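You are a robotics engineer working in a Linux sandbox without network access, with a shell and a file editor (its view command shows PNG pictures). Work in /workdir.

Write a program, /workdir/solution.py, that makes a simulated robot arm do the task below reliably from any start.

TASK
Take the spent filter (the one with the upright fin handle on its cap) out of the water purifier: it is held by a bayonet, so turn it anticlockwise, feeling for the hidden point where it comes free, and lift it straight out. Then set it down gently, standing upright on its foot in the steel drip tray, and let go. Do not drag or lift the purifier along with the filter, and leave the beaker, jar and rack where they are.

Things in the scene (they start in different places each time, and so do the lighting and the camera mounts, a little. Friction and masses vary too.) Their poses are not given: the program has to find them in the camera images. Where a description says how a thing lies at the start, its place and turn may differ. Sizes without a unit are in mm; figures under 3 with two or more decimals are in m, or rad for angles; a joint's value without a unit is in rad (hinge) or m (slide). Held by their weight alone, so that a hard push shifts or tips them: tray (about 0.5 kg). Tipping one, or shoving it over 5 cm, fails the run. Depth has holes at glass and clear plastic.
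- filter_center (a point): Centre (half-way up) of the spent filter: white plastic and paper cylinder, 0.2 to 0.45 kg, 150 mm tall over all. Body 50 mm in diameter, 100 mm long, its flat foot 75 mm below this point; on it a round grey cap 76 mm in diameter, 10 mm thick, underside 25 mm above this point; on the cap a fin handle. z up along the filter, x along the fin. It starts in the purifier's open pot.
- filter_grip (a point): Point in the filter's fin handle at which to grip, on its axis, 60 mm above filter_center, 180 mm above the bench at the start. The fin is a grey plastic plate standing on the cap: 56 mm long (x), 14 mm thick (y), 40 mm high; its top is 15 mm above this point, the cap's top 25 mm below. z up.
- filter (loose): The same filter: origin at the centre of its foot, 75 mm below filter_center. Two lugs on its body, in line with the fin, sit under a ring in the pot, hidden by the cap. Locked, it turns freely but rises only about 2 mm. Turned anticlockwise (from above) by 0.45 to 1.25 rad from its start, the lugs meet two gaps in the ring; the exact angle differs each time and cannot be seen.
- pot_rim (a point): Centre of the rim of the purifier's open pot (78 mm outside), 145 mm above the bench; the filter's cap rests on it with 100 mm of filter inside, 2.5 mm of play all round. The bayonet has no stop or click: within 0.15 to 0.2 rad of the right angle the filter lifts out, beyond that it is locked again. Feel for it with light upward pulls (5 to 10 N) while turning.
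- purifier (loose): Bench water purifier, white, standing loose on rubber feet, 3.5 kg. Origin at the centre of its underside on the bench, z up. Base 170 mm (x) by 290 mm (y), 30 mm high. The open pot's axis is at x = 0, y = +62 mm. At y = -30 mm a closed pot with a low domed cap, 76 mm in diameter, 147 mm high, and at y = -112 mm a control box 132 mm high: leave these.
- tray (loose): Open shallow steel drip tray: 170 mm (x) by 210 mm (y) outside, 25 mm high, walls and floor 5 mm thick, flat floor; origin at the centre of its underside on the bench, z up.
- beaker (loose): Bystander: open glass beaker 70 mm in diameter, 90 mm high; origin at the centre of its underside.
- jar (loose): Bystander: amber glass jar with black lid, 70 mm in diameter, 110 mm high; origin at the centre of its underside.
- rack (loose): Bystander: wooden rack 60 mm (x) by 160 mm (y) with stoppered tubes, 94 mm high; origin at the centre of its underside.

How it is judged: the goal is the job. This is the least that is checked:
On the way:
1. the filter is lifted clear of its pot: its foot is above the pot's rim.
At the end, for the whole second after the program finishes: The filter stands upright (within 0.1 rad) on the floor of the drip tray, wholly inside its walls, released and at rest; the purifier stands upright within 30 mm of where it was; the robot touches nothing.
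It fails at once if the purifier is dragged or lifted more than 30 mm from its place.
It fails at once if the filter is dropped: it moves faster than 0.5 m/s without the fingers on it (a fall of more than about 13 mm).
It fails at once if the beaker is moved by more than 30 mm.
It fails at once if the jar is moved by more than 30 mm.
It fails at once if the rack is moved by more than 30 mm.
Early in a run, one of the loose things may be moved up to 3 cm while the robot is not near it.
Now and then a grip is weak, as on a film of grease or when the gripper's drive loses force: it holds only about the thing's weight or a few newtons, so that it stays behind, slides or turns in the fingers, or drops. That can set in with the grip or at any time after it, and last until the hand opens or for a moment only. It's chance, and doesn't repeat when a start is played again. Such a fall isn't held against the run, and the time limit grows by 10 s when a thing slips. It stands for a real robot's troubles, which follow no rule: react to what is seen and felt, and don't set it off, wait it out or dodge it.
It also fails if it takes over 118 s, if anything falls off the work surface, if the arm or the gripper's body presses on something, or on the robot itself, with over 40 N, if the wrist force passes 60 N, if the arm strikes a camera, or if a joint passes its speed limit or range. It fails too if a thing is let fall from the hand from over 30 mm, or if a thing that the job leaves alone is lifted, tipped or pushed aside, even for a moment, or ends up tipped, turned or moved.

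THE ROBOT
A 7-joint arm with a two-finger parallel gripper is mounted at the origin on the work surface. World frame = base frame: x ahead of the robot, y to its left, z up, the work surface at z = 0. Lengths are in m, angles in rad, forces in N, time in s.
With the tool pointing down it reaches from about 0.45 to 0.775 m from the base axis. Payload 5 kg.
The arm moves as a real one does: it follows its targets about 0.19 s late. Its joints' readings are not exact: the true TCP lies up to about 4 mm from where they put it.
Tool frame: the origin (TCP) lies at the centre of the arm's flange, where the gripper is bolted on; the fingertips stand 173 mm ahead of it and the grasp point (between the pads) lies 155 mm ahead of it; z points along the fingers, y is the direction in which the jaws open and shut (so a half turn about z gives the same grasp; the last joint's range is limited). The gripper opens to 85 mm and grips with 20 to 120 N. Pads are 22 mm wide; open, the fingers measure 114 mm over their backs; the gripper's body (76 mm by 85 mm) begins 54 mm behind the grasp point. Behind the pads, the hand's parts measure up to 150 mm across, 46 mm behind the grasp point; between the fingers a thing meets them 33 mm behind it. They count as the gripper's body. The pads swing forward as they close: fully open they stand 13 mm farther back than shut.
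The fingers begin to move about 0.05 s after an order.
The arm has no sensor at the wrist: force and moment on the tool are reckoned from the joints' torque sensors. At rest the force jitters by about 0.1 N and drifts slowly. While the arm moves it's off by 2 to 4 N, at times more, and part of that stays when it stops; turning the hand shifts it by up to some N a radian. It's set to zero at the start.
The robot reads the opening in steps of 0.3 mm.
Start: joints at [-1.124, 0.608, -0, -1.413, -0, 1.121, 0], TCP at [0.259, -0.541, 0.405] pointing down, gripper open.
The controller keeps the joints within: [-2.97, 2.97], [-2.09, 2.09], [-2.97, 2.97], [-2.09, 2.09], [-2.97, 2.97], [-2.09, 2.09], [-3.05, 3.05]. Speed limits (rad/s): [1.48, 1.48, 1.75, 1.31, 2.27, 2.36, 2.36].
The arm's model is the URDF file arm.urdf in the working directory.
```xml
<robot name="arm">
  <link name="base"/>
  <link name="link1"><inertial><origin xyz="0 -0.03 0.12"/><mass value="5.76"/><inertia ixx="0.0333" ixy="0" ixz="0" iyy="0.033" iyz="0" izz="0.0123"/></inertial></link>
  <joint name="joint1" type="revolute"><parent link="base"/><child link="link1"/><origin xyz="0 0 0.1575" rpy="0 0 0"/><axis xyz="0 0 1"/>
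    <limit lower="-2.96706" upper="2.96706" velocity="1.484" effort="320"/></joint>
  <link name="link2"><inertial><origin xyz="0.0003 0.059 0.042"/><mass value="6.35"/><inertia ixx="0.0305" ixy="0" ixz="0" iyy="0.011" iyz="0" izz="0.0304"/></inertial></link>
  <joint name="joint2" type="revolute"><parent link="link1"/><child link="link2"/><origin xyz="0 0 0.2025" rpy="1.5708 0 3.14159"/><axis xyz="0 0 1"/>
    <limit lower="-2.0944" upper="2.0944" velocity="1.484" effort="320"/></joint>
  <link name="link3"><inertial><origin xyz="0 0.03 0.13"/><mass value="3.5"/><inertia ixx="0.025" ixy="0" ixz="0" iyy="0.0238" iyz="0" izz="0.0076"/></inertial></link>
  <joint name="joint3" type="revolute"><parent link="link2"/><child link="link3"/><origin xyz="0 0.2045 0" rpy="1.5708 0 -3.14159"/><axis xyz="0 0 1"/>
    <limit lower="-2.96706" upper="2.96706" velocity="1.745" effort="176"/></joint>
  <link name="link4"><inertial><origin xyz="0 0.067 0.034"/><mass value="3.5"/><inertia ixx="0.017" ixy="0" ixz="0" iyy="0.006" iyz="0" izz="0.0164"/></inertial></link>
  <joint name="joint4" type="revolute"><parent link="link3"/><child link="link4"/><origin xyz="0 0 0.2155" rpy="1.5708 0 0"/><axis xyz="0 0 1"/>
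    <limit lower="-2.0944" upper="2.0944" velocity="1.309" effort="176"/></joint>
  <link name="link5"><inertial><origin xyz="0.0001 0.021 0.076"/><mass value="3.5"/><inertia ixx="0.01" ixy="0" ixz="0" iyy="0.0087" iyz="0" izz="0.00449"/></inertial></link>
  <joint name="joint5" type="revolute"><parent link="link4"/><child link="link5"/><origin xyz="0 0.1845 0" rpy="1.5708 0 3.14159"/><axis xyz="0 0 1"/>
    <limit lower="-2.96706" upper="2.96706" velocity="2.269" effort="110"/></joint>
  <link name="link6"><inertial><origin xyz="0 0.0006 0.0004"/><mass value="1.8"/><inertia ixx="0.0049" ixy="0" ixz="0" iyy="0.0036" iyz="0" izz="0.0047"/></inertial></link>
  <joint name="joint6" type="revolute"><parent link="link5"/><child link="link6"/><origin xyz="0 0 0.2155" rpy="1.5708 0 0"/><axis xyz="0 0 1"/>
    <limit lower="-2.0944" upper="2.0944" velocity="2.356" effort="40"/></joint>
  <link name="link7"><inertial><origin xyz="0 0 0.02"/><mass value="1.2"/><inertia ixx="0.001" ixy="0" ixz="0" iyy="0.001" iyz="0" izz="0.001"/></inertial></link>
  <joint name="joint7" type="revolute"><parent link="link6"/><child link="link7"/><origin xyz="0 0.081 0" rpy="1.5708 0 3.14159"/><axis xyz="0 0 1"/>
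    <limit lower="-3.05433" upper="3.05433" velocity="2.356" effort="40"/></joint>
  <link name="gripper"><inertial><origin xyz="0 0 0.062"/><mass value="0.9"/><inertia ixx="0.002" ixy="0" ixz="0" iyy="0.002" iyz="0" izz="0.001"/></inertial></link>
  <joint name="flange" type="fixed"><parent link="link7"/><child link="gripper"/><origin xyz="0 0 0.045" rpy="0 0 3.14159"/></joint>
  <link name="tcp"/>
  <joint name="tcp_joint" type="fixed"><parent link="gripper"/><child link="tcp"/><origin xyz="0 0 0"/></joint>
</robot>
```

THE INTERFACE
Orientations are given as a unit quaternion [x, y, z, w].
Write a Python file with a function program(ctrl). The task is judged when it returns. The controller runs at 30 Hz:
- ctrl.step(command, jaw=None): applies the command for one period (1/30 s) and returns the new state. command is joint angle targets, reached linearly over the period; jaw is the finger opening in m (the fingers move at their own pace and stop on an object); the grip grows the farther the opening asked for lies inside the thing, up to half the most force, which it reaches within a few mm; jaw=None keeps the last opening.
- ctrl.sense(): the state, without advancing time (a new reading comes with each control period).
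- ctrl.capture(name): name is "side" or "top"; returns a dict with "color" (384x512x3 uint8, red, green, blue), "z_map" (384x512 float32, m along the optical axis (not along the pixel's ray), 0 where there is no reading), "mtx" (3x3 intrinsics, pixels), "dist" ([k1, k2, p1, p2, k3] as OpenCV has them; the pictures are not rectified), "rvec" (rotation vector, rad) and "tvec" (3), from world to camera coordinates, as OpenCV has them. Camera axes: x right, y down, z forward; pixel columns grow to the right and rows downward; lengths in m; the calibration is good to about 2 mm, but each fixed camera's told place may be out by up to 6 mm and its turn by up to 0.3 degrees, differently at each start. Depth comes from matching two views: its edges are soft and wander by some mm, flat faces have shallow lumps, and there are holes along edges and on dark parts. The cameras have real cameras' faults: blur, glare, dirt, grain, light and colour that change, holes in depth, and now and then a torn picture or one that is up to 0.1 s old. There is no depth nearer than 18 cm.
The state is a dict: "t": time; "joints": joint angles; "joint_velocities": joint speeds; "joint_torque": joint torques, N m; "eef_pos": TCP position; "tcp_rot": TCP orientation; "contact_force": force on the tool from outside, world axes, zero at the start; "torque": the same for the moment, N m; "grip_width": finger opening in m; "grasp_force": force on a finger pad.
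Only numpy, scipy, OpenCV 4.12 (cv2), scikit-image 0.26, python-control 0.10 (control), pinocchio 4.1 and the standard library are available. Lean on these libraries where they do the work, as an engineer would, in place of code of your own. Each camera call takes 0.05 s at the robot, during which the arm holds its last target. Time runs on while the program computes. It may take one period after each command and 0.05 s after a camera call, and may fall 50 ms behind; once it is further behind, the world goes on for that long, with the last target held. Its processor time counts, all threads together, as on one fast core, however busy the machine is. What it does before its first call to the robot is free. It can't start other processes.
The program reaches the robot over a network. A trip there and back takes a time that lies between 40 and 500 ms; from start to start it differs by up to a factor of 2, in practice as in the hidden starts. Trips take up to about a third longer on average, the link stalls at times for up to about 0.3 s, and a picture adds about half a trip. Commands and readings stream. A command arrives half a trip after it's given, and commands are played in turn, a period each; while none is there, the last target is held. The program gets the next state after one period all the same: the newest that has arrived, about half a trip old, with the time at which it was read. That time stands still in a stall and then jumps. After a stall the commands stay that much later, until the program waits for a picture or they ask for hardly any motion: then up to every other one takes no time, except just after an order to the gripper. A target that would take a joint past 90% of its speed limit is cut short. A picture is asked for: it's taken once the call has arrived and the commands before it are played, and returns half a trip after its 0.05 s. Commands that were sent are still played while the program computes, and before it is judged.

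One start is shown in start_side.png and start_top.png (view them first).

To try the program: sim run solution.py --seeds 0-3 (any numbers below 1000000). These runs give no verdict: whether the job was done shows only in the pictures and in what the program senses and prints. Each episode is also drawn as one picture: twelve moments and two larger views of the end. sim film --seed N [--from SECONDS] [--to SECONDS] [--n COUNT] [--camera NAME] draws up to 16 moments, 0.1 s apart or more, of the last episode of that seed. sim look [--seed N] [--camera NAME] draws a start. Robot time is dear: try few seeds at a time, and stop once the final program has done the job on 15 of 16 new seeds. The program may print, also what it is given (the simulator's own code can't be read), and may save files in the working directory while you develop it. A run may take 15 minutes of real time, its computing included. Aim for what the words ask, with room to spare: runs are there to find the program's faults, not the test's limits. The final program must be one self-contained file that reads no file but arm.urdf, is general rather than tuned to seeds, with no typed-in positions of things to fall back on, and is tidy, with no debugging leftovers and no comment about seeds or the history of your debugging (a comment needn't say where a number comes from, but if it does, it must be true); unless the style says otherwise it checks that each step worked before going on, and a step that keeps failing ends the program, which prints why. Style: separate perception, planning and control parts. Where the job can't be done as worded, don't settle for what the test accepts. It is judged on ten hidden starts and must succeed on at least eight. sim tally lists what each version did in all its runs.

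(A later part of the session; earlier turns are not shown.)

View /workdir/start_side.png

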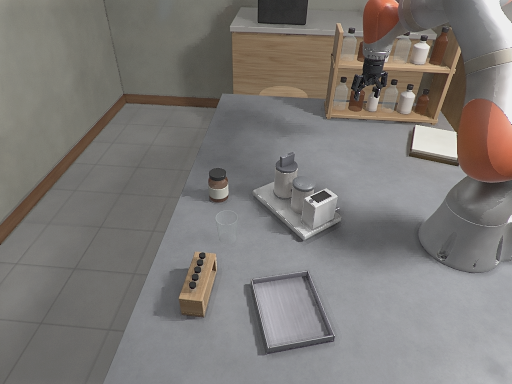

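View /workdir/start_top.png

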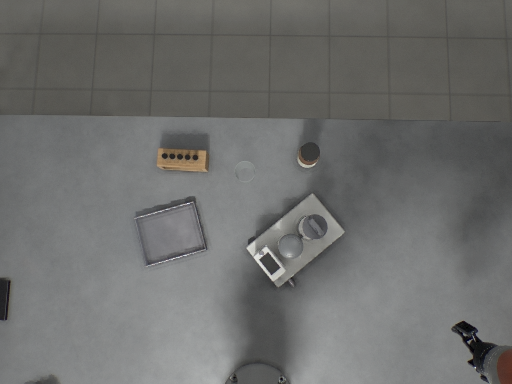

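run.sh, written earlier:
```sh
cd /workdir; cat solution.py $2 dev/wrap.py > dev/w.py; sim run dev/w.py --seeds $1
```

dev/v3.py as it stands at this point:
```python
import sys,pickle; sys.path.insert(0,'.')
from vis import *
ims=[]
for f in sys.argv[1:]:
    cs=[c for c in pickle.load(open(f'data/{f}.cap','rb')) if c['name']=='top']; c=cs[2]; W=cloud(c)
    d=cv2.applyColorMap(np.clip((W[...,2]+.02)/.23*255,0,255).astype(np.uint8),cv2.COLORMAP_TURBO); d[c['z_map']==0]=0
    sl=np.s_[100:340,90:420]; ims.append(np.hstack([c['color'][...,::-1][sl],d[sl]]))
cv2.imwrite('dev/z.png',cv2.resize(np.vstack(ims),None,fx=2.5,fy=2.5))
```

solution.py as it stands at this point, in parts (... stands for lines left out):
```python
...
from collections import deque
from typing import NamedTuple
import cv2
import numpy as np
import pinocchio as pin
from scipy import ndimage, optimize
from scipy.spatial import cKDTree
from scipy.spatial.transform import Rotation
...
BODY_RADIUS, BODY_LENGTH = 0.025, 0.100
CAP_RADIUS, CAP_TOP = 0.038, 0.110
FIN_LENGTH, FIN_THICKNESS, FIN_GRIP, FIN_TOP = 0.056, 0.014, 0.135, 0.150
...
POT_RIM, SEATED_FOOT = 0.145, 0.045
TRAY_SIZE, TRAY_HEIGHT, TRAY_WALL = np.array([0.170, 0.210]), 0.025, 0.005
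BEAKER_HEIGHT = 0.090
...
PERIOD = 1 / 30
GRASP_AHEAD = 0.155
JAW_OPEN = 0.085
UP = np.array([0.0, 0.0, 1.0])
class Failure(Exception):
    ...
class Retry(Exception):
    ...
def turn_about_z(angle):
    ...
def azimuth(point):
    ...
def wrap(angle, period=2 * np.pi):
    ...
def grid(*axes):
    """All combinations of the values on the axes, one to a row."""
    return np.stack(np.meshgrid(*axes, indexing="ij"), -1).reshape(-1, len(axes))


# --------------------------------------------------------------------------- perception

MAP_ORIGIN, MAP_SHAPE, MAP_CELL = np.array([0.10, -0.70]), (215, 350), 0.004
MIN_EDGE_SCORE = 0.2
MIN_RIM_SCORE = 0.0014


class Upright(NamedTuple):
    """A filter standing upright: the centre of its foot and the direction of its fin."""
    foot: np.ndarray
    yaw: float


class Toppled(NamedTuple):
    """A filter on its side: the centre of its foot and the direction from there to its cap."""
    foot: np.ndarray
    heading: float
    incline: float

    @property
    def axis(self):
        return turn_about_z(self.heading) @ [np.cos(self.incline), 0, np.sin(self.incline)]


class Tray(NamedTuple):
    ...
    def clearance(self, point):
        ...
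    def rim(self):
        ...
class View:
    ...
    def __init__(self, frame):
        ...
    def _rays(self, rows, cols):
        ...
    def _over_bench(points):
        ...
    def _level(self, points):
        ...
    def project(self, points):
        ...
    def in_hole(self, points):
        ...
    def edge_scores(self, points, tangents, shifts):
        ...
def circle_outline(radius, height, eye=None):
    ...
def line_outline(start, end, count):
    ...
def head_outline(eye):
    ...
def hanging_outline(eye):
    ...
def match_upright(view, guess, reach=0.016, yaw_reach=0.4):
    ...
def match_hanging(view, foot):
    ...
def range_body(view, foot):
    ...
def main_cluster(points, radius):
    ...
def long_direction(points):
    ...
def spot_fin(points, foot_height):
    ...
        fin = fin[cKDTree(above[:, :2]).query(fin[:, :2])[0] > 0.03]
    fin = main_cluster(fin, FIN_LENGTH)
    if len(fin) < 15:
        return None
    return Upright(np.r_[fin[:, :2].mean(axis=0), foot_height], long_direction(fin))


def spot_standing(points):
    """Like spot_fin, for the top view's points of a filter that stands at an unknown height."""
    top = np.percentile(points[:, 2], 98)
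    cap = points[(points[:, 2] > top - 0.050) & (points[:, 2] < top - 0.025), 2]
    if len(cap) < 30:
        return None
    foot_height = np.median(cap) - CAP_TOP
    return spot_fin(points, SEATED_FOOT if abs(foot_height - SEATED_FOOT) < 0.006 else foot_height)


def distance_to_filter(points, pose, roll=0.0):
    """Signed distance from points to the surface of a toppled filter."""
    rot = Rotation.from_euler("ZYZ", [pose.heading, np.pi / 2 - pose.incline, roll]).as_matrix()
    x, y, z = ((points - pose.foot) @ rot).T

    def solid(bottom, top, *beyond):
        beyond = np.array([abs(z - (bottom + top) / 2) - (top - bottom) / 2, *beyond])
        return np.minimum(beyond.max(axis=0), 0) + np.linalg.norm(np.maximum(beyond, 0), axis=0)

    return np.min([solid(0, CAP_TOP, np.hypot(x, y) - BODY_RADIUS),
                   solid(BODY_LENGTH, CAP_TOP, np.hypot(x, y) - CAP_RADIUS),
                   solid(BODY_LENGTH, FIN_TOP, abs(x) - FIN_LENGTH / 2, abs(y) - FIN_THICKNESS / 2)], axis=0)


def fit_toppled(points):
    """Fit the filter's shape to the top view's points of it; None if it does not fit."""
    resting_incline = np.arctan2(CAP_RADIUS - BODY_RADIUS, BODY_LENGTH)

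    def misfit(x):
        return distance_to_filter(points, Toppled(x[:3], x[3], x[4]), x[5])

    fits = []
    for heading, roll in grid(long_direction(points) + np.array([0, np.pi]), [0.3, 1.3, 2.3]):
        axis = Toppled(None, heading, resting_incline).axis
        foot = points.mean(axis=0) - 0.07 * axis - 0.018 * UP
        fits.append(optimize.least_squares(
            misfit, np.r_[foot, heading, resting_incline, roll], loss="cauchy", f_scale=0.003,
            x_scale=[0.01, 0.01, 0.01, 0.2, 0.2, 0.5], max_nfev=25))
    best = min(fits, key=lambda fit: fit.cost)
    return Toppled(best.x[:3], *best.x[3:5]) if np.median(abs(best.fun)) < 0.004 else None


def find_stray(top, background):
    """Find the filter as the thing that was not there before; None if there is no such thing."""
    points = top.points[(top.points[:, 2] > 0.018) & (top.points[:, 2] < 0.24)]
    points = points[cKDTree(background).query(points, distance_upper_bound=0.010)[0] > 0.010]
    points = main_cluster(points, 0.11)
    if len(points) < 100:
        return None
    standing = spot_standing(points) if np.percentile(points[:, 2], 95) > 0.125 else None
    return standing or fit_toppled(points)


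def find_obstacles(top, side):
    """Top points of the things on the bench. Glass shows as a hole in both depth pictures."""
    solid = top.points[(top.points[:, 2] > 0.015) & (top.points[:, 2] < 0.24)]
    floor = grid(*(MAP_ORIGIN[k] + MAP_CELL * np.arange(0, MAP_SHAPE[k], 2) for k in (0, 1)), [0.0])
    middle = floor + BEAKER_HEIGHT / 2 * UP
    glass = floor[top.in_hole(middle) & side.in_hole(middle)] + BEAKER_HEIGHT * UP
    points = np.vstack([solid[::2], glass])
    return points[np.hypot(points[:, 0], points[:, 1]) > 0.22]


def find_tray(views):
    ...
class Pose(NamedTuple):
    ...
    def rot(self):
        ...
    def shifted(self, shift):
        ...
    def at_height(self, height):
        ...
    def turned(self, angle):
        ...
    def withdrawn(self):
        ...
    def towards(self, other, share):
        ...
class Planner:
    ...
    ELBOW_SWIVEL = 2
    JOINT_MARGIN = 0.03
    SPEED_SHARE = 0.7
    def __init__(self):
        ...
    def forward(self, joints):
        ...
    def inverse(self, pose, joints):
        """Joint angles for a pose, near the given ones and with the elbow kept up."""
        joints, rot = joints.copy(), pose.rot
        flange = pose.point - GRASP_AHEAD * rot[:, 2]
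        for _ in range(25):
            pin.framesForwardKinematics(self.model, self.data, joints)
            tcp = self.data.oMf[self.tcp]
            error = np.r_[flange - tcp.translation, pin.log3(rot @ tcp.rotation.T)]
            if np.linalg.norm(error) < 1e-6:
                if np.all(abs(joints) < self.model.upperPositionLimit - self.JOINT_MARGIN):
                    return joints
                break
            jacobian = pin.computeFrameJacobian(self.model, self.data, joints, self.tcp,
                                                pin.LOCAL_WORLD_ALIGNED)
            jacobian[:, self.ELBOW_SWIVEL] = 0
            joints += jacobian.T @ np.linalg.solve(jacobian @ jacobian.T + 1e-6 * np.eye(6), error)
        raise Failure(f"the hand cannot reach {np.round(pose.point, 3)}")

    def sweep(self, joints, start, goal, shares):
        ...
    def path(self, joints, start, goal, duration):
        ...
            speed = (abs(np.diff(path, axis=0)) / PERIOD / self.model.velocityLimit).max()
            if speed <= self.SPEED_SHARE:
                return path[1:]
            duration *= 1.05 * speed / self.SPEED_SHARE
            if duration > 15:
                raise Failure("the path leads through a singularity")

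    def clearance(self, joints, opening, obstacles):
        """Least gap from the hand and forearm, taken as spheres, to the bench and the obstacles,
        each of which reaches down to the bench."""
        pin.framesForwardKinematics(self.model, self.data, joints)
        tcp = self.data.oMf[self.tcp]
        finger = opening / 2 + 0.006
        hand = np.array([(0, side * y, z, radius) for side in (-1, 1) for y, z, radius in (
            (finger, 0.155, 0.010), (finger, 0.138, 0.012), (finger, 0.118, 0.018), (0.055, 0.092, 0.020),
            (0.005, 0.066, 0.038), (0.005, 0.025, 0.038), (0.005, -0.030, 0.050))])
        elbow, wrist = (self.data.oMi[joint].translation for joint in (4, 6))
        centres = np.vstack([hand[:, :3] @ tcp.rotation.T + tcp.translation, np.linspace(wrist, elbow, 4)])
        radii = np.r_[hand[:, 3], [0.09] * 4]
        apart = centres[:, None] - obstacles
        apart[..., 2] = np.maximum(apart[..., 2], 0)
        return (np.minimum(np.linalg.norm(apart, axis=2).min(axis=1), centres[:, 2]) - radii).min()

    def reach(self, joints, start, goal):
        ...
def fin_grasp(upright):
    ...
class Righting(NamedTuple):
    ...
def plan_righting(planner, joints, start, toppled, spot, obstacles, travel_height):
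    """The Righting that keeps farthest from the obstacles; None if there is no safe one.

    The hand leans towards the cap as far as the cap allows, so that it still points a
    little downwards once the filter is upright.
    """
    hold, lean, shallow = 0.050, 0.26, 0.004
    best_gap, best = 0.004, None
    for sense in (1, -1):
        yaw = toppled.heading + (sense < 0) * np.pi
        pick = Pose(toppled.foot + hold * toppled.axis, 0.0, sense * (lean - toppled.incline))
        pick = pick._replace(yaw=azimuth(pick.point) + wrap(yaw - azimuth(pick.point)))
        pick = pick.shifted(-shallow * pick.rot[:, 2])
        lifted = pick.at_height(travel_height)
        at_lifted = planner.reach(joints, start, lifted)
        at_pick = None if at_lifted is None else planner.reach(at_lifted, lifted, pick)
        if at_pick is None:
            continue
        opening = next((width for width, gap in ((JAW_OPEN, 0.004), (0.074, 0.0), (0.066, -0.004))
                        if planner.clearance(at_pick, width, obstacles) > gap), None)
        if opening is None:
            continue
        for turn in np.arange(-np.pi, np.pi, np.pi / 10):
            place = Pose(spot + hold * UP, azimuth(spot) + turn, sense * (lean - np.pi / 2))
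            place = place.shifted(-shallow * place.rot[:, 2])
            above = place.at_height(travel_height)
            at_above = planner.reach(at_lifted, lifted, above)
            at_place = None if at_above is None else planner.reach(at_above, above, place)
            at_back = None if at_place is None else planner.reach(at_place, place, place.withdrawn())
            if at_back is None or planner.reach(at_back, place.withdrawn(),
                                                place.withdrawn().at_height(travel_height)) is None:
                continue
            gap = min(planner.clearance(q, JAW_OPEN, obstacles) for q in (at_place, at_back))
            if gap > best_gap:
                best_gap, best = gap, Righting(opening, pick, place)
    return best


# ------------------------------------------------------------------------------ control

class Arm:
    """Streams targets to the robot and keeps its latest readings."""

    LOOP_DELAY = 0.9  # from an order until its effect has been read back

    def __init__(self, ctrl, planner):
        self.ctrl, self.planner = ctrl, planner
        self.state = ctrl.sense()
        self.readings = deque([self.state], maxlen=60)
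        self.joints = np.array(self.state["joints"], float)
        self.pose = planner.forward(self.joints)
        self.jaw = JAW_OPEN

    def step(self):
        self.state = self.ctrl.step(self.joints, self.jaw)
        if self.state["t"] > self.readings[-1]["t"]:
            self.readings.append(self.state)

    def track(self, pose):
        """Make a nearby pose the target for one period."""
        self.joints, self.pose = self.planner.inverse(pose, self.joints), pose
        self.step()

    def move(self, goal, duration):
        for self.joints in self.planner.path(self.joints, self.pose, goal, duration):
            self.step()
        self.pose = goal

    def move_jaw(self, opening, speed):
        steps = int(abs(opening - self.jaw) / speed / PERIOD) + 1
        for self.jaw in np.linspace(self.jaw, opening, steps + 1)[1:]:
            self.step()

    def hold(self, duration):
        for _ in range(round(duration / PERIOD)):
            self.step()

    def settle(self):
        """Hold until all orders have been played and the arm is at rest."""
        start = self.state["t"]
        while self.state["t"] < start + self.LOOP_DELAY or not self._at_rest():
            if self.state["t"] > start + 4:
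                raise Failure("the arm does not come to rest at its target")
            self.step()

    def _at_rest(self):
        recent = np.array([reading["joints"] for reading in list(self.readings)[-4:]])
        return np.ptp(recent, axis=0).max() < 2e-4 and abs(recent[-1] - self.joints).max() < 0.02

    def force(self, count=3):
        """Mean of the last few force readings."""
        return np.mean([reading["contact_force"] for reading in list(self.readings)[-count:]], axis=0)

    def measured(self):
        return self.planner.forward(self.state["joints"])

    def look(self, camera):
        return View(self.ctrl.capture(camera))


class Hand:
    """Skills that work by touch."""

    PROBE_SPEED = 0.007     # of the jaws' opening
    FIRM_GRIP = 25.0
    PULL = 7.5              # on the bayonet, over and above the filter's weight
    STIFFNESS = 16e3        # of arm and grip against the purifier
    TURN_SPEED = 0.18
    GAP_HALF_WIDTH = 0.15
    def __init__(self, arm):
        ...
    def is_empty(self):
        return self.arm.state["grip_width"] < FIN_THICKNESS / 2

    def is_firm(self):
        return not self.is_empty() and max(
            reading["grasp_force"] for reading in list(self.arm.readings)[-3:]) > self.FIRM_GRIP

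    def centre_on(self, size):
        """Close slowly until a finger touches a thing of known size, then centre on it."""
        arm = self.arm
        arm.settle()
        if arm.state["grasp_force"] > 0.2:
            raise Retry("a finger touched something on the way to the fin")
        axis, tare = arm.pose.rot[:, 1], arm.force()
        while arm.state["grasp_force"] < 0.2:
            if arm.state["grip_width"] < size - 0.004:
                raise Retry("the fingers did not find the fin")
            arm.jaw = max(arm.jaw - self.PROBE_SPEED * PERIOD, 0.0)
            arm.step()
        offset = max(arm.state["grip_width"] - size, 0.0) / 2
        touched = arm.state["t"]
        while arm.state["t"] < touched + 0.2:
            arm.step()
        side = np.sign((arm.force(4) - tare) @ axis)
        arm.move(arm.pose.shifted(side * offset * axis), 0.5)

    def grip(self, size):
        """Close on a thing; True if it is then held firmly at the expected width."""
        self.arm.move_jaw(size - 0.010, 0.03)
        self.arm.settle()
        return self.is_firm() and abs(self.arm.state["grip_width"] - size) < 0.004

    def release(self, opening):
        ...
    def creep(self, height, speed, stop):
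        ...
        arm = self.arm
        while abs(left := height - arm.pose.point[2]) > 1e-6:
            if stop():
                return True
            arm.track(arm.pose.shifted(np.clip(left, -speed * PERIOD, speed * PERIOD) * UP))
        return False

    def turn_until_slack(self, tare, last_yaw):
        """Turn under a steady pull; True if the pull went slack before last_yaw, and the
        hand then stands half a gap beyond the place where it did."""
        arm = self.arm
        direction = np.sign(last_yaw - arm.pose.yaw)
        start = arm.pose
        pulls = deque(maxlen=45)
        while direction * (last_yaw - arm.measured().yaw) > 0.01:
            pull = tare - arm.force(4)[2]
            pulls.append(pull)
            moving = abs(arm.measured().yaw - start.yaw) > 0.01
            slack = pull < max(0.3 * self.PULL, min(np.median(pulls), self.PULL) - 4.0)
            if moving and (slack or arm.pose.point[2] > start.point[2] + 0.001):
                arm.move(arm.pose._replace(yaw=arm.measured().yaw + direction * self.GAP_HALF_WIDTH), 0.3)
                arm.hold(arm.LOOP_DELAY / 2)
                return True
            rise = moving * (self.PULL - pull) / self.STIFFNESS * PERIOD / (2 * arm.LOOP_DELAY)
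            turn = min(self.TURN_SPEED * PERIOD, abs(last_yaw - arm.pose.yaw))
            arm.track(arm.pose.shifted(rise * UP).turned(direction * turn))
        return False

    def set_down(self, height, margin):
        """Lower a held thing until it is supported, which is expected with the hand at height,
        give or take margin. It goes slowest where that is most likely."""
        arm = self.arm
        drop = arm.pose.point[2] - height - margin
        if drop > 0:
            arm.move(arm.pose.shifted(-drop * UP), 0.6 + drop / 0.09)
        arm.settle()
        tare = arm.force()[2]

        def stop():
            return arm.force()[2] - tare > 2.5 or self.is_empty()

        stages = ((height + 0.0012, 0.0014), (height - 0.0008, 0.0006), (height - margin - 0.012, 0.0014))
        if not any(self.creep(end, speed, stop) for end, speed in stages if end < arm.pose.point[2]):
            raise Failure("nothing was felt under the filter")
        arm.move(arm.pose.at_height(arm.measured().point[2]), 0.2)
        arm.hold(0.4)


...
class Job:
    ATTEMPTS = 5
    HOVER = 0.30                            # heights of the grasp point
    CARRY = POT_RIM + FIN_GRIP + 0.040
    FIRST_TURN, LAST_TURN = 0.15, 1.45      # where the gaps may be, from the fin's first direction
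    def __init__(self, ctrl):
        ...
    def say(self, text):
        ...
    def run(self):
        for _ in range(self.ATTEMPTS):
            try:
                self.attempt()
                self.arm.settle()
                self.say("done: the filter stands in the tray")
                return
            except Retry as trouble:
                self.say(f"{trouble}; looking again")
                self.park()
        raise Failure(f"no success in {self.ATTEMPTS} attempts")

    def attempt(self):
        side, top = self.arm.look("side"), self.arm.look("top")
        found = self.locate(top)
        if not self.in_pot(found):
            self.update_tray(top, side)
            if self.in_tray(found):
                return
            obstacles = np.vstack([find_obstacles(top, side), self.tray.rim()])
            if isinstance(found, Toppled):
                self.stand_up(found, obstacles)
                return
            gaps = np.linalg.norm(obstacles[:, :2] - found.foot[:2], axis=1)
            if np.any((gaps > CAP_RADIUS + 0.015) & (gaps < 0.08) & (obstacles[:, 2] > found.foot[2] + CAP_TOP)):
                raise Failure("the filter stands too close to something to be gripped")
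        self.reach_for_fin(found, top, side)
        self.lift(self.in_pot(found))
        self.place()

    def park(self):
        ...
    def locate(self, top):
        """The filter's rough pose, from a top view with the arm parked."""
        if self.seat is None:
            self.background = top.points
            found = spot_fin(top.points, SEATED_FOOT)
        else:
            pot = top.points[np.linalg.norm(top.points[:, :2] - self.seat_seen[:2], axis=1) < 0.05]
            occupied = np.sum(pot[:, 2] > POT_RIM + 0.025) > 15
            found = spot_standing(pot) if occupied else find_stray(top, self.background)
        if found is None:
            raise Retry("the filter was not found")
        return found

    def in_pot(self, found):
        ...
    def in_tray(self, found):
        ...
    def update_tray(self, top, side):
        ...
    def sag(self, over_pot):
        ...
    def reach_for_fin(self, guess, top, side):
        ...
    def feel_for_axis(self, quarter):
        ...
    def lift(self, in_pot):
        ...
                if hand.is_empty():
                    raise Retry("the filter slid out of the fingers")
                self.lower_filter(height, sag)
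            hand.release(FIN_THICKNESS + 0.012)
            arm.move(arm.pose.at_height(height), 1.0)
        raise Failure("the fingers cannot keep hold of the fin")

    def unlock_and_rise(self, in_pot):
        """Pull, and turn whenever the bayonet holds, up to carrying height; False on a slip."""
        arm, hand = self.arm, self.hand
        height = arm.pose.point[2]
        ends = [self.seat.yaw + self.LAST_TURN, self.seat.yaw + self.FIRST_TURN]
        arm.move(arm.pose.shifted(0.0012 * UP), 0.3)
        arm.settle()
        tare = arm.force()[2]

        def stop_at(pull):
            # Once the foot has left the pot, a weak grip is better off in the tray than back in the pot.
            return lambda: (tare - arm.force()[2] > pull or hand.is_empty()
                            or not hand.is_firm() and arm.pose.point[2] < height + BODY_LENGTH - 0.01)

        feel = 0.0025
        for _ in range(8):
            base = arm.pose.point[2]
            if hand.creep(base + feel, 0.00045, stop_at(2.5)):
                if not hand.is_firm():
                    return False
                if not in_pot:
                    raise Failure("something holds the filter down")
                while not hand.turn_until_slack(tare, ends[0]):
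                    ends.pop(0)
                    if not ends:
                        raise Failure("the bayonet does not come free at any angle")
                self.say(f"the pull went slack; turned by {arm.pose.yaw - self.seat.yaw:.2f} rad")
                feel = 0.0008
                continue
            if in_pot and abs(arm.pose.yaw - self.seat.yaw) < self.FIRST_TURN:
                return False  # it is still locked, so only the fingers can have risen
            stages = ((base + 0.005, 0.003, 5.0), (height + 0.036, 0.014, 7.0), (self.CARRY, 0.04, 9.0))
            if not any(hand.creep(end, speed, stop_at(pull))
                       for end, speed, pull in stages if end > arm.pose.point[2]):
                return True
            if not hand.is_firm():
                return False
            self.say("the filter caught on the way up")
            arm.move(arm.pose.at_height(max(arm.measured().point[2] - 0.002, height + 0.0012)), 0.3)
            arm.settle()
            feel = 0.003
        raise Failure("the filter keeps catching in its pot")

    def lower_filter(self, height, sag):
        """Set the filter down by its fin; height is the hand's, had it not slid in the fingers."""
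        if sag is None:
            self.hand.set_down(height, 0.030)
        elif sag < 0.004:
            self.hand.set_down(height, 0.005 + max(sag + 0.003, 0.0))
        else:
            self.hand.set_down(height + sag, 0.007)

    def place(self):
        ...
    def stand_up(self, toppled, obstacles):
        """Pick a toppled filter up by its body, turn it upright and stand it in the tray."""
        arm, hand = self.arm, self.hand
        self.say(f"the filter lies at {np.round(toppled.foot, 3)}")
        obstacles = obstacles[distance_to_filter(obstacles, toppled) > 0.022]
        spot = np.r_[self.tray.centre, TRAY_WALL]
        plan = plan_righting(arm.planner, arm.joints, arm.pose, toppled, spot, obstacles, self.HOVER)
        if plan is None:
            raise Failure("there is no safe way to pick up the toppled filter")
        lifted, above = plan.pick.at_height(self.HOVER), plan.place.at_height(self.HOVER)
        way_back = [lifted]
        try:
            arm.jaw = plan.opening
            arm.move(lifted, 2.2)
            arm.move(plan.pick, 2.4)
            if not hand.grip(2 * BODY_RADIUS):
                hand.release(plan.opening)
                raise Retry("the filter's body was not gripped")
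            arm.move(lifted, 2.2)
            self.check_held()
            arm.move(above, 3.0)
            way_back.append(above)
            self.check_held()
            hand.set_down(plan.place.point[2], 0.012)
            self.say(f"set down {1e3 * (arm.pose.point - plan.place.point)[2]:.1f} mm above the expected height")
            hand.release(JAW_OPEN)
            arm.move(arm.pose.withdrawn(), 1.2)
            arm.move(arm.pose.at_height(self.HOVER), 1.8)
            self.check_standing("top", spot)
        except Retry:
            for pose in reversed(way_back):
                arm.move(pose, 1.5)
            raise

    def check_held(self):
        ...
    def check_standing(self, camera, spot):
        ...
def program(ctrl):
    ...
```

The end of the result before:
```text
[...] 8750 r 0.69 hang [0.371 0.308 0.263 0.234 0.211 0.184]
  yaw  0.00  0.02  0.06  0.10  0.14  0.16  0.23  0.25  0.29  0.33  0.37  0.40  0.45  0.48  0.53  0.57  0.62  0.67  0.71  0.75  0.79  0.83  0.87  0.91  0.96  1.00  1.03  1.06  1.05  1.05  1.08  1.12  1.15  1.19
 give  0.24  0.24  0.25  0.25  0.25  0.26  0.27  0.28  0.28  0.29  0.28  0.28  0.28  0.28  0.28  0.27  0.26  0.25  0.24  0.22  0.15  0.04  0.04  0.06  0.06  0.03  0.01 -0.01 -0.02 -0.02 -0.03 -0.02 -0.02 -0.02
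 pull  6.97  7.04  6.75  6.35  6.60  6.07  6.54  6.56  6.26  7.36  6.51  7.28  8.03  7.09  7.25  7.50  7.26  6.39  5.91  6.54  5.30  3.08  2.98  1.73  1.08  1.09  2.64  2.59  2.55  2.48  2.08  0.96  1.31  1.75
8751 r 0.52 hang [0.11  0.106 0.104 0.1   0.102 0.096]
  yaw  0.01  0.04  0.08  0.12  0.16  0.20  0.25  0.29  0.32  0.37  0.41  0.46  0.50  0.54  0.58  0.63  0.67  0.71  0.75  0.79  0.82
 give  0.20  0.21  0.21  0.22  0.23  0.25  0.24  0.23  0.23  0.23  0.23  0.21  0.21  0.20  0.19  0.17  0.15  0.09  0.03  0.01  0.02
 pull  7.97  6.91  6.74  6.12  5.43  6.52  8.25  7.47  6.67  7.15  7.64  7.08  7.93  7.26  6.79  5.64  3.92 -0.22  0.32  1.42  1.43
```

```bash
cd /workdir; head -7 dev/edit1.py > dev/edlib.py; cat dev/edlib.py - > dev/edit2.py <<'E'
between('def spot_standing','def distance_to_filter','''def spot_standing(points):
    """Like spot_fin, for the top view's points of a filter that stands at an unknown height."""
    top = np.percentile(points[:, 2], 98)
    head = points[points[:, 2] > top - 0.050]
    cap = head[head[:, 2] < top - 0.025]
    if len(cap) < 30:
        return None
    foot_height = np.median(cap[:, 2]) - CAP_TOP
    found = spot_fin(points, SEATED_FOOT if abs(foot_height - SEATED_FOOT) < 0.006 else foot_height)
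    if found is None or found.foot[2] < -0.006:
        return None
    misfit = distance_to_filter(head, Toppled(found.foot, found.yaw, np.pi / 2))
    return found if np.median(abs(misfit)) < 0.005 else None


''')
rep('''def find_stray(top, background):
    """Find the filter as the thing that was not there before; None if there is no such thing."""
    points = top.points[(top.points[:, 2] > 0.018) & (top.points[:, 2] < 0.24)]
''','''def find_again(top, pot, background):
    """Find a lost filter in the pot, or else as the thing that is not in the background."""
    points = top.points[(top.points[:, 2] > 0.018) & (top.points[:, 2] < 0.28)]
    over_pot = np.linalg.norm(points[:, :2] - pot[:2], axis=1) < 0.05
    if np.sum(points[over_pot, 2] > POT_RIM + 0.025) > 15:
        return spot_standing(points[over_pot])
    points = points[~over_pot]
''')
between('            pot = top.points[np','        if found is None:\n            raise Retry("the filter was not found")','''            found = find_again(top, self.seat_seen, self.background)
''')
rep("deque(maxlen=45)","deque(maxlen=45)")
rep("self.readings = deque([self.state], maxlen=60)","self.readings = deque([self.state], maxlen=10)")
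between('    def settle(self)','    def look(self','''    def wait_for(self, condition, timeout):
        """Hold until a condition is met; False if the time runs out first."""
        deadline = self.state["t"] + timeout
        while not condition():
            if self.state["t"] > deadline:
                return False
            self.step()
        return True

    def settle(self):
        """Hold until all orders have been played and the arm is at rest."""
        self.hold(self.LOOP_DELAY)
        self.wait_for(lambda: np.linalg.norm(self.pose.point - self.measured().point) < 0.0006, 1.2)
        if not self.wait_for(self._is_still, 2.0):
            raise Failure("the arm does not come to rest")

    def _is_still(self):
        recent = self.recent("joints", 5)
        return np.ptp(recent, axis=0).max() < 1e-4

    def recent(self, key, count):
        return np.array([reading[key] for reading in self.readings])[-count:]

    def force(self, count=3):
        return self.recent("contact_force", count).mean(axis=0)

    def measured(self):
        return self.planner.forward(self.recent("joints", 2).mean(axis=0))

    def droop(self):
        """How far the hand is below a steady target. The joints give a little under load,
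        which tells of a pull without the drift of the force reading."""
        return self.pose.point[2] - self.measured().point[2]

''')
rep("LOOP_DELAY = 0.9  # from an order until its effect has been read back","LOOP_DELAY = 0.8  # typical, from an order until its effect has been read back")
between('        return not self.is_empty() and max(','    def centre_on','''        return not self.is_empty() and self.arm.recent("grasp_force", 3).max() > self.FIRM_GRIP

''')
between('        touched = arm.state["t"]','        side = np.sign','''        touched = arm.state["t"]
        arm.wait_for(lambda: arm.state["t"] > touched + 0.2, 1.0)
''')
rep('''        self.arm.settle()
        return self.is_firm() and''','''        self.arm.hold(self.arm.LOOP_DELAY / 2)
        return self.arm.wait_for(self.is_firm, 1.5) and''')
between('    def turn_until_slack','    def set_down','''    def turn_until_slack(self, hanging, last_yaw):
        """Turn while pulling on the locked filter; True if the pull went slack before last_yaw,
        and the hand then stands half a gap beyond the place where it did."""
        arm = self.arm
        missing = self.PULL - (hanging.force - arm.force()[2])
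        arm.move(arm.pose.shifted(np.clip(missing / self.STIFFNESS, -0.0005, 0.0003) * UP), 0.3)
        first_yaw, direction = arm.pose.yaw, np.sign(last_yaw - arm.pose.yaw)
        peak = self.LOCKED_DROOP
        while direction * (last_yaw - arm.measured().yaw) > 0.01:
            if abs(arm.measured().yaw - first_yaw) > 0.01:
                droop = arm.droop() - hanging.droop
                peak = max(peak, droop)
                if droop < 0.35 * peak or hanging.force - arm.force(6)[2] < 0.1 * self.PULL:
                    arm.move(arm.pose._replace(yaw=arm.measured().yaw + direction * self.GAP_HALF_WIDTH), 0.3)
                    return True
            arm.track(arm.pose.turned(direction * min(self.TURN_SPEED * PERIOD, abs(last_yaw - arm.pose.yaw))))
        return False

''')
rep('''    TURN_SPEED = 0.18''','''    LOCKED_DROOP = 7e-5     # the least added droop that means the bayonet holds
    TURN_SPEED = 0.18''')
rep('''class Hand:''','''class Load(NamedTuple):
    """The vertical force reading and the arm's droop, at rest."""
    force: float
    droop: float


class Hand:''')
rep('''    def centre_on(self''','''    def load(self):
        self.arm.settle()
        return Load(self.arm.force()[2], self.arm.droop())

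    def centre_on(self''')
between('    def unlock_and_rise','    def lower_filter','''    def unlock_and_rise(self, in_pot):
        """Pull, and turn whenever the bayonet holds, up to carrying height; False on a slip."""
        arm, hand = self.arm, self.hand
        height = arm.pose.point[2]
        ends = [self.seat.yaw + self.LAST_TURN, self.seat.yaw + self.FIRST_TURN]
        arm.move(arm.pose.shifted(0.0012 * UP), 0.3)  # within the bayonet's play
        hanging = hand.load()

        def rise(end, speed, limit):
            """True if the hand got there, without a slip or a pull of more than limit."""
            tare = arm.force(6)[2]

            def stop():
                # Once the foot is out of the pot, a weak grip does best to go on to the tray.
                weak = not hand.is_firm() and arm.pose.point[2] < height + BODY_LENGTH - 0.01
                return weak or hand.is_empty() or tare - arm.force()[2] > limit

            return end <= arm.pose.point[2] or not hand.creep(end, speed, stop)

        feel_up_to = height + 0.0037
        for _ in range(12):
            if rise(feel_up_to, 0.00045, 2.5):
                if in_pot and abs(arm.pose.yaw - self.seat.yaw) < self.FIRST_TURN:
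                    return False  # it is still locked, so only the fingers can have risen
                stages = ((feel_up_to + 0.003, 0.0012, 3.5), (feel_up_to + 0.008, 0.004, 5.0),
                          (height + 0.036, 0.014, 7.0), (self.CARRY, 0.04, 9.0))
                if all(rise(*stage) for stage in stages):
                    return True
                if not hand.is_firm():
                    return False
                self.say("the filter caught on the way up")
                arm.move(arm.pose.at_height(max(arm.measured().point[2] - 0.0015, height + 0.0012)), 0.3)
                arm.settle()
                feel_up_to = arm.pose.point[2] + 0.0025
            elif not hand.is_firm():
                return False
            elif hand.load().droop - hanging.droop > hand.LOCKED_DROOP:
                if not in_pot:
                    raise Failure("something holds the filter down")
                while not hand.turn_until_slack(hanging, ends[0]):
                    ends.pop(0)
                    if not ends:
                        raise Failure("the bayonet does not come free at any angle")
                self.say(f"the pull went slack; turned by {arm.pose.yaw - self.seat.yaw:.2f} rad")
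                feel_up_to = arm.pose.point[2] + 0.0006
        raise Failure("the filter keeps catching in its pot")

''')
open('solution.py','w').write(s)
E
python dev/edit2.py; cat > dev/t4.py <<'E'
import sys,pickle,time; sys.path.insert(0,'.')
from solution import *
ims=[]
for f in sys.argv[1:]:
    cs=pickle.load(open(f'data/{f}.cap','rb')); T=[c for c in cs if c['name']=='top']; k=[i for i,c in enumerate(cs) if c is T[2]][0]
    v0,v1,top,side=View(T[0]),View(T[1]),View(T[2]),View(cs[k-1])
    pot=spot_fin(v0.points,SEATED_FOOT).foot
    print('pot check',find_again(v0,pot,v0.points))
    t0=time.time(); fd=find_again(top,pot,np.vstack([v0.points,v1.points])); print(fd,time.time()-t0)
    tray=find_tray([top,side]); ob=np.vstack([find_obstacles(top,side),tray.rim()]); ob=ob[distance_to_filter(ob,fd)>.022]; print(len(ob))
    P=Planner(); q=cs[k]['q']; t0=time.time()
    pl=plan_righting(P,q,Pose(*cs[k]['pose']),fd,np.r_[tray.centre,TRAY_WALL],ob,.3); print(pl,time.time()-t0)
    im=cv2.resize(T[2]['color'][...,::-1],None,fx=3,fy=3,interpolation=cv2.INTER_CUBIC)
    def dots(p,c):
        for u in top.project(p): cv2.circle(im,tuple(((u+.5)*3).astype(int)),1,c,-1)
    dots(ob,(255,0,0)); R=Rotation.from_euler('ZY',[fd.heading,np.pi/2-fd.incline]).as_matrix()
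    for r,h in ((.025,0),(.038,.1),(.038,.11)): dots(circle_outline(r,h)[0]@R.T+fd.foot,(0,0,255))
    if pl: dots(np.linspace(pl.place.point,pl.place.point-.28*pl.place.rot[:,2],30),(0,255,0))
    ims.append(im[250:1100,200:1300])
cv2.imwrite('dev/z.png',np.vstack(ims))
E
python dev/t4.py 8751 8750
```

View /workdir/dev/z.png

```text
pot check Upright(foot=array([ 0.44328771, -0.28310628,  0.045     ]), yaw=np.float64(0.929033566204893))
Toppled(foot=array([ 0.62259703, -0.07978441,  0.02172054]), heading=np.float64(1.2421049536329591), incline=np.float64(0.2850460642028488)) 0.3586387634277344
3011
Righting(opening=0.085, pick=Pose(point=array([ 0.63805365, -0.0344655 ,  0.03977937]), yaw=np.float64(-1.899487699956834), pitch=np.float64(0.025046064202848772)), place=Pose(point=array([0.6413587 , 0.12117757, 0.05602832]), yaw=np.float64(-2.323055473289375), pitch=1.3107963267948965)) 0.26860618591308594
pot check Upright(foot=array([0.58132074, 0.38039171, 0.045     ]), yaw=np.float64(-2.88443732700969))
Toppled(foot=array([ 0.50642399, -0.12492529,  0.02313502]), heading=np.float64(4.026032981995116), incline=np.float64(0.2615017061549807)) 0.2958552837371826
2990
Righting(opening=0.085, pick=Pose(point=array([ 0.47581891, -0.16228372,  0.04006159]), yaw=np.float64(0.884440328405323), pitch=np.float64(0.0015017061549806865)), place=Pose(point=array([ 0.50494384, -0.15036694,  0.05602832]), yaw=np.float64(-2.48260657785831), pitch=1.3107963267948965)) 0.2518773078918457
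```

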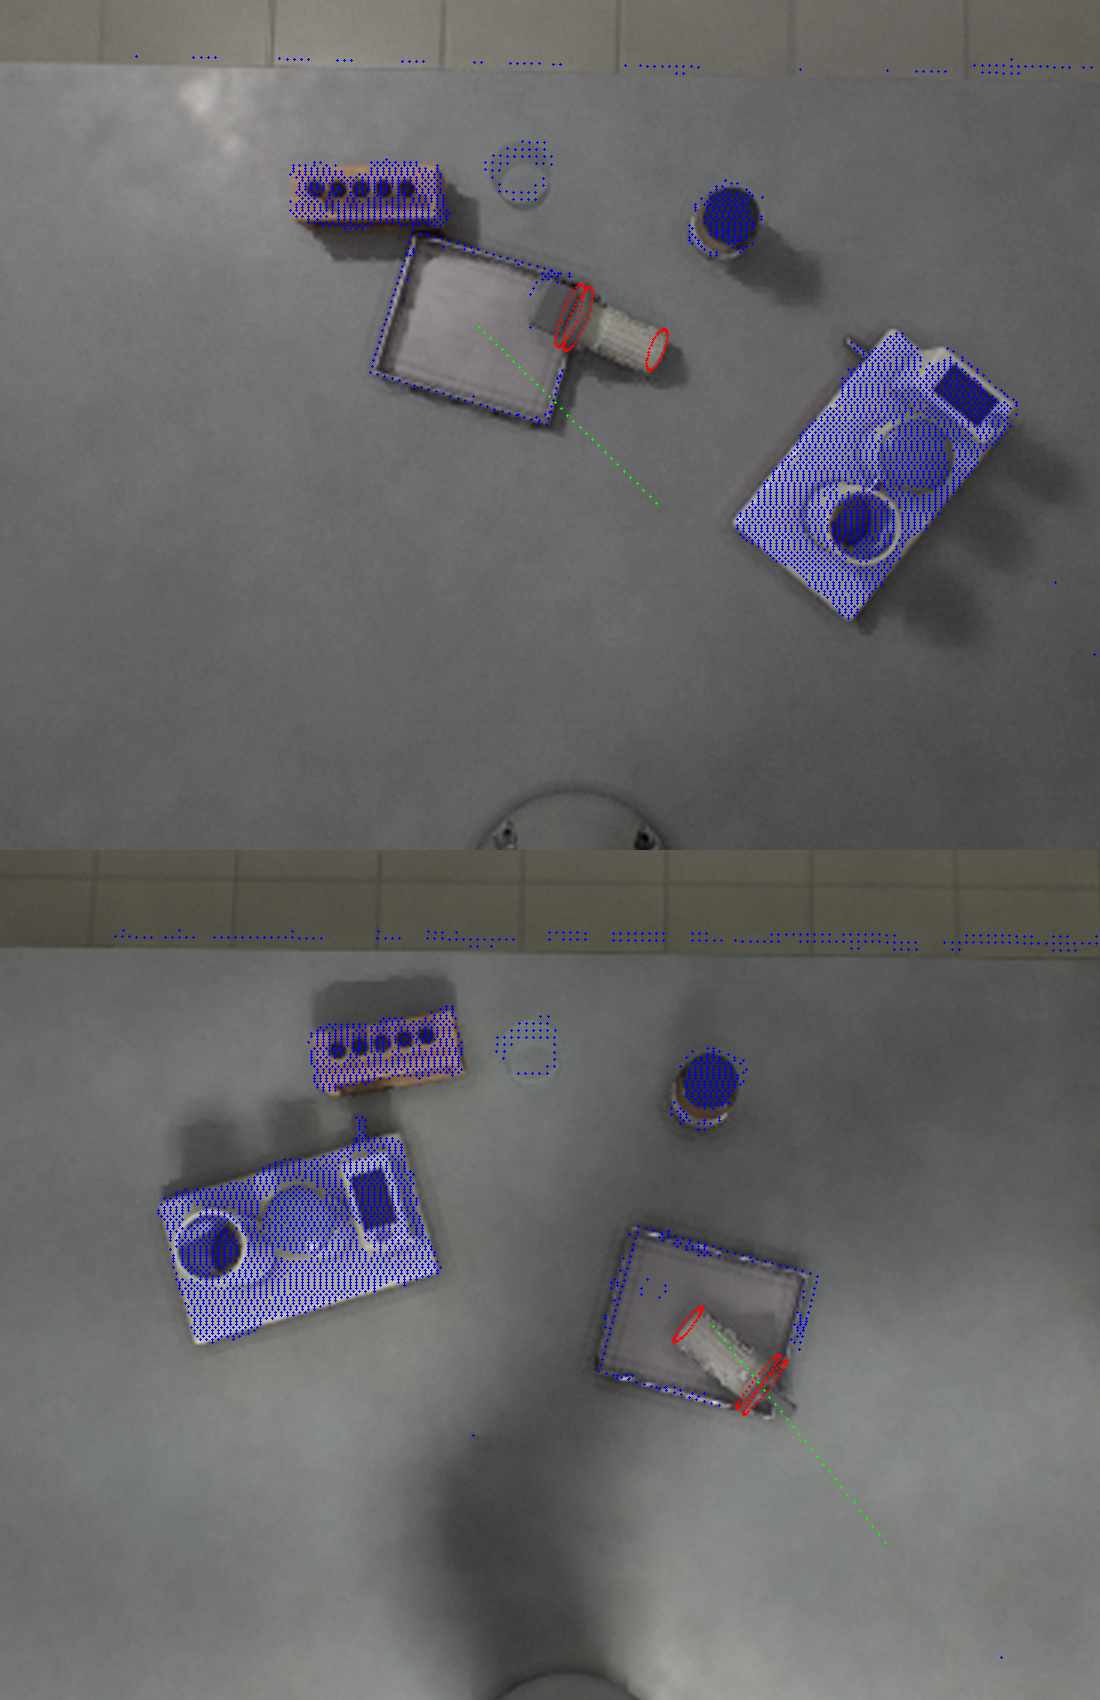

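```bash
cd /workdir; cat dev/edlib.py - > dev/edit3.py <<'E'
rep('''its foot and the direction from there to its cap."""
    foot: np.ndarray
    heading: float
    incline: float
''','''its foot, the direction from there to its cap,
    and the fin's roll about that direction."""
    foot: np.ndarray
    heading: float
    incline: float
    roll: float = 0.0
''')
rep("def distance_to_filter(points, pose, roll=0.0):","def distance_to_filter(points, pose):")
rep("pose.incline, roll])","pose.incline, pose.roll])")
rep("Toppled(x[:3], x[3], x[4]), x[5])","Toppled(x[:3], *x[3:]))")
rep("*best.x[3:5])","*best.x[3:])")
rep("(top.points[:, 2] > 0.015)","(top.points[:, 2] > 0.022)")
between('    def clearance(self, joints','        pin.framesForwardKinematics(self.model, self.data, joints)\n        tcp = self.data.oMf[self.tcp]\n        finger','''    def clearance(self, joints, opening, obstacles, bench=0.0):
        """Least gap from the hand and forearm, taken as spheres, to the bench's plane and the
        obstacles, each of which reaches down to the bench."""
''')
rep("min(axis=1), centres[:, 2]) - radii)","min(axis=1), centres[:, 2] - bench) - radii)")
rep("    best_gap, best = 0.004, None\n","    tall = obstacles[obstacles[:, 2] > 2 * TRAY_HEIGHT]\n    best_gap, best = 0.015, None\n")
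rep('''            gap = min(planner.clearance(q, JAW_OPEN, obstacles) for q in (at_place, at_back))
''','''            if min(planner.clearance(q, JAW_OPEN, obstacles) for q in (at_place, at_back)) < 0.003:
                continue
            gap = min(planner.clearance(q, JAW_OPEN, tall, bench=-np.inf) for q in (at_place, at_back))
''')
rep("obstacles = np.vstack([find_obstacles(top, side), self.tray.rim()])","obstacles = find_obstacles(top, side)")
rep("obstacles = obstacles[distance_to_filter(obstacles, toppled) > 0.022]","obstacles = np.vstack([obstacles[distance_to_filter(obstacles, toppled) > 0.022], self.tray.rim()])")
open('solution.py','w').write(s)
E
python dev/edit3.py; python dev/t4.py 8751 8750; sh dev/run.sh 3-5 dev/drop.py
```

```text
pot check Upright(foot=array([ 0.44328771, -0.28310628,  0.045     ]), yaw=np.float64(0.929033566204893))
Toppled(foot=array([ 0.62259703, -0.07978441,  0.02172054]), heading=np.float64(1.2421049536329591), incline=np.float64(0.2850460642028488), roll=np.float64(1.2926832528397907)) 0.34206151962280273
2832
Righting(opening=0.085, pick=Pose(point=array([ 0.63805365, -0.0344655 ,  0.03977937]), yaw=np.float64(1.2421049536329591), pitch=np.float64(-0.025046064202848772)), place=Pose(point=array([0.6413587 , 0.12117757, 0.05602832]), yaw=np.float64(0.8185371803004182), pitch=-1.3107963267948965)) 0.28130054473876953
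pot check Upright(foot=array([0.58132074, 0.38039171, 0.045     ]), yaw=np.float64(-2.88443732700969))
Toppled(foot=array([ 0.50642399, -0.12492529,  0.02313502]), heading=np.float64(4.026032981995116), incline=np.float64(0.2615017061549807), roll=np.float64(2.9647242325805006)) 0.28993773460388184
2728
Righting(opening=0.085, pick=Pose(point=array([ 0.47581891, -0.16228372,  0.04006159]), yaw=np.float64(0.884440328405323), pitch=np.float64(0.0015017061549806865)), place=Pose(point=array([ 0.50494384, -0.15036694,  0.05602832]), yaw=np.float64(-2.48260657785831), pitch=1.3107963267948965)) 0.2514159679412842
seed 3: ran (54.3 s, 1.7 s of it while the program computed)
  peaks (forces smoothed over 0.04 s; joint_speed as a share of its limit): {'wrist_N': 11.02, 'joint_speed': 0.66}
  printed:
       0.0 s  filter at [ 0.438 -0.282  0.045], fin at -2.25 rad
      20.9 s  fin felt [-1.5 -4.2] mm from there
      20.9 s  tray at [0.64 0.12]
      33.6 s  the pull went slack; turned by 0.81 rad
      43.1 s  the filter is lifted clear
    drop at 0.9253731343283582
      46.8 s  the filter fell from the fingers; looking again
      50.0 s  tray at [0.64 0.12]
      52.6 s  done: the filter stands in the tray
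    /workdir/data/10933
seed 4: ran (58.55 s, 1.87 s of it while the program computed)
  peaks (forces smoothed over 0.04 s; joint_speed as a share of its limit): {'wrist_N': 9.76, 'joint_speed': 0.66}
  printed:
       0.0 s  filter at [0.584 0.378 0.045], fin at -2.84 rad
      24.1 s  fin felt [-1.2  0. ] mm from there
      24.1 s  tray at [ 0.516 -0.136]
      38.8 s  the pull went slack; turned by 0.94 rad
      48.2 s  the filter is lifted clear
    drop at 0.8208955223880597
      52.0 s  the filter fell from the fingers; looking again
      54.7 s  tray at [ 0.512 -0.14 ]
      54.7 s  the filter lies at [ 0.476 -0.145  0.062]
      54.7 s  stopped: there is no safe way to pick up the toppled filter
    /workdir/data/10935
seed 5: ran (59.8 s, 2.33 s of it while the program computed)
  peaks (forces smoothed over 0.04 s; joint_speed as a share of its limit): {'wrist_N': 12.59, 'joint_speed': 0.66}
  printed:
       0.0 s  filter at [ 0.58  -0.289  0.045], fin at 2.82 rad
      23.3 s  fin felt [-0.4 -3. ] mm from there
      23.3 s  tray at [0.516 0.172]
      39.0 s  the pull went slack; turned by 1.09 rad
      48.5 s  the filter is lifted clear
    drop at 0.8955223880597015
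      52.3 s  the filter fell from the fingers; looking again
      55.7 s  tray at [0.516 0.172]
      55.7 s  the filter lies at [0.475 0.166 0.06 ]
      55.7 s  stopped: there is no safe way to pick up the toppled filter
    /workdir/data/10936
seed 3 drawn, picture: /workdir/pics/film_18_3.png
seed 4 drawn, picture: /workdir/pics/film_18_4.png
seed 5 drawn, picture: /workdir/pics/film_18_5.png
3 run
```

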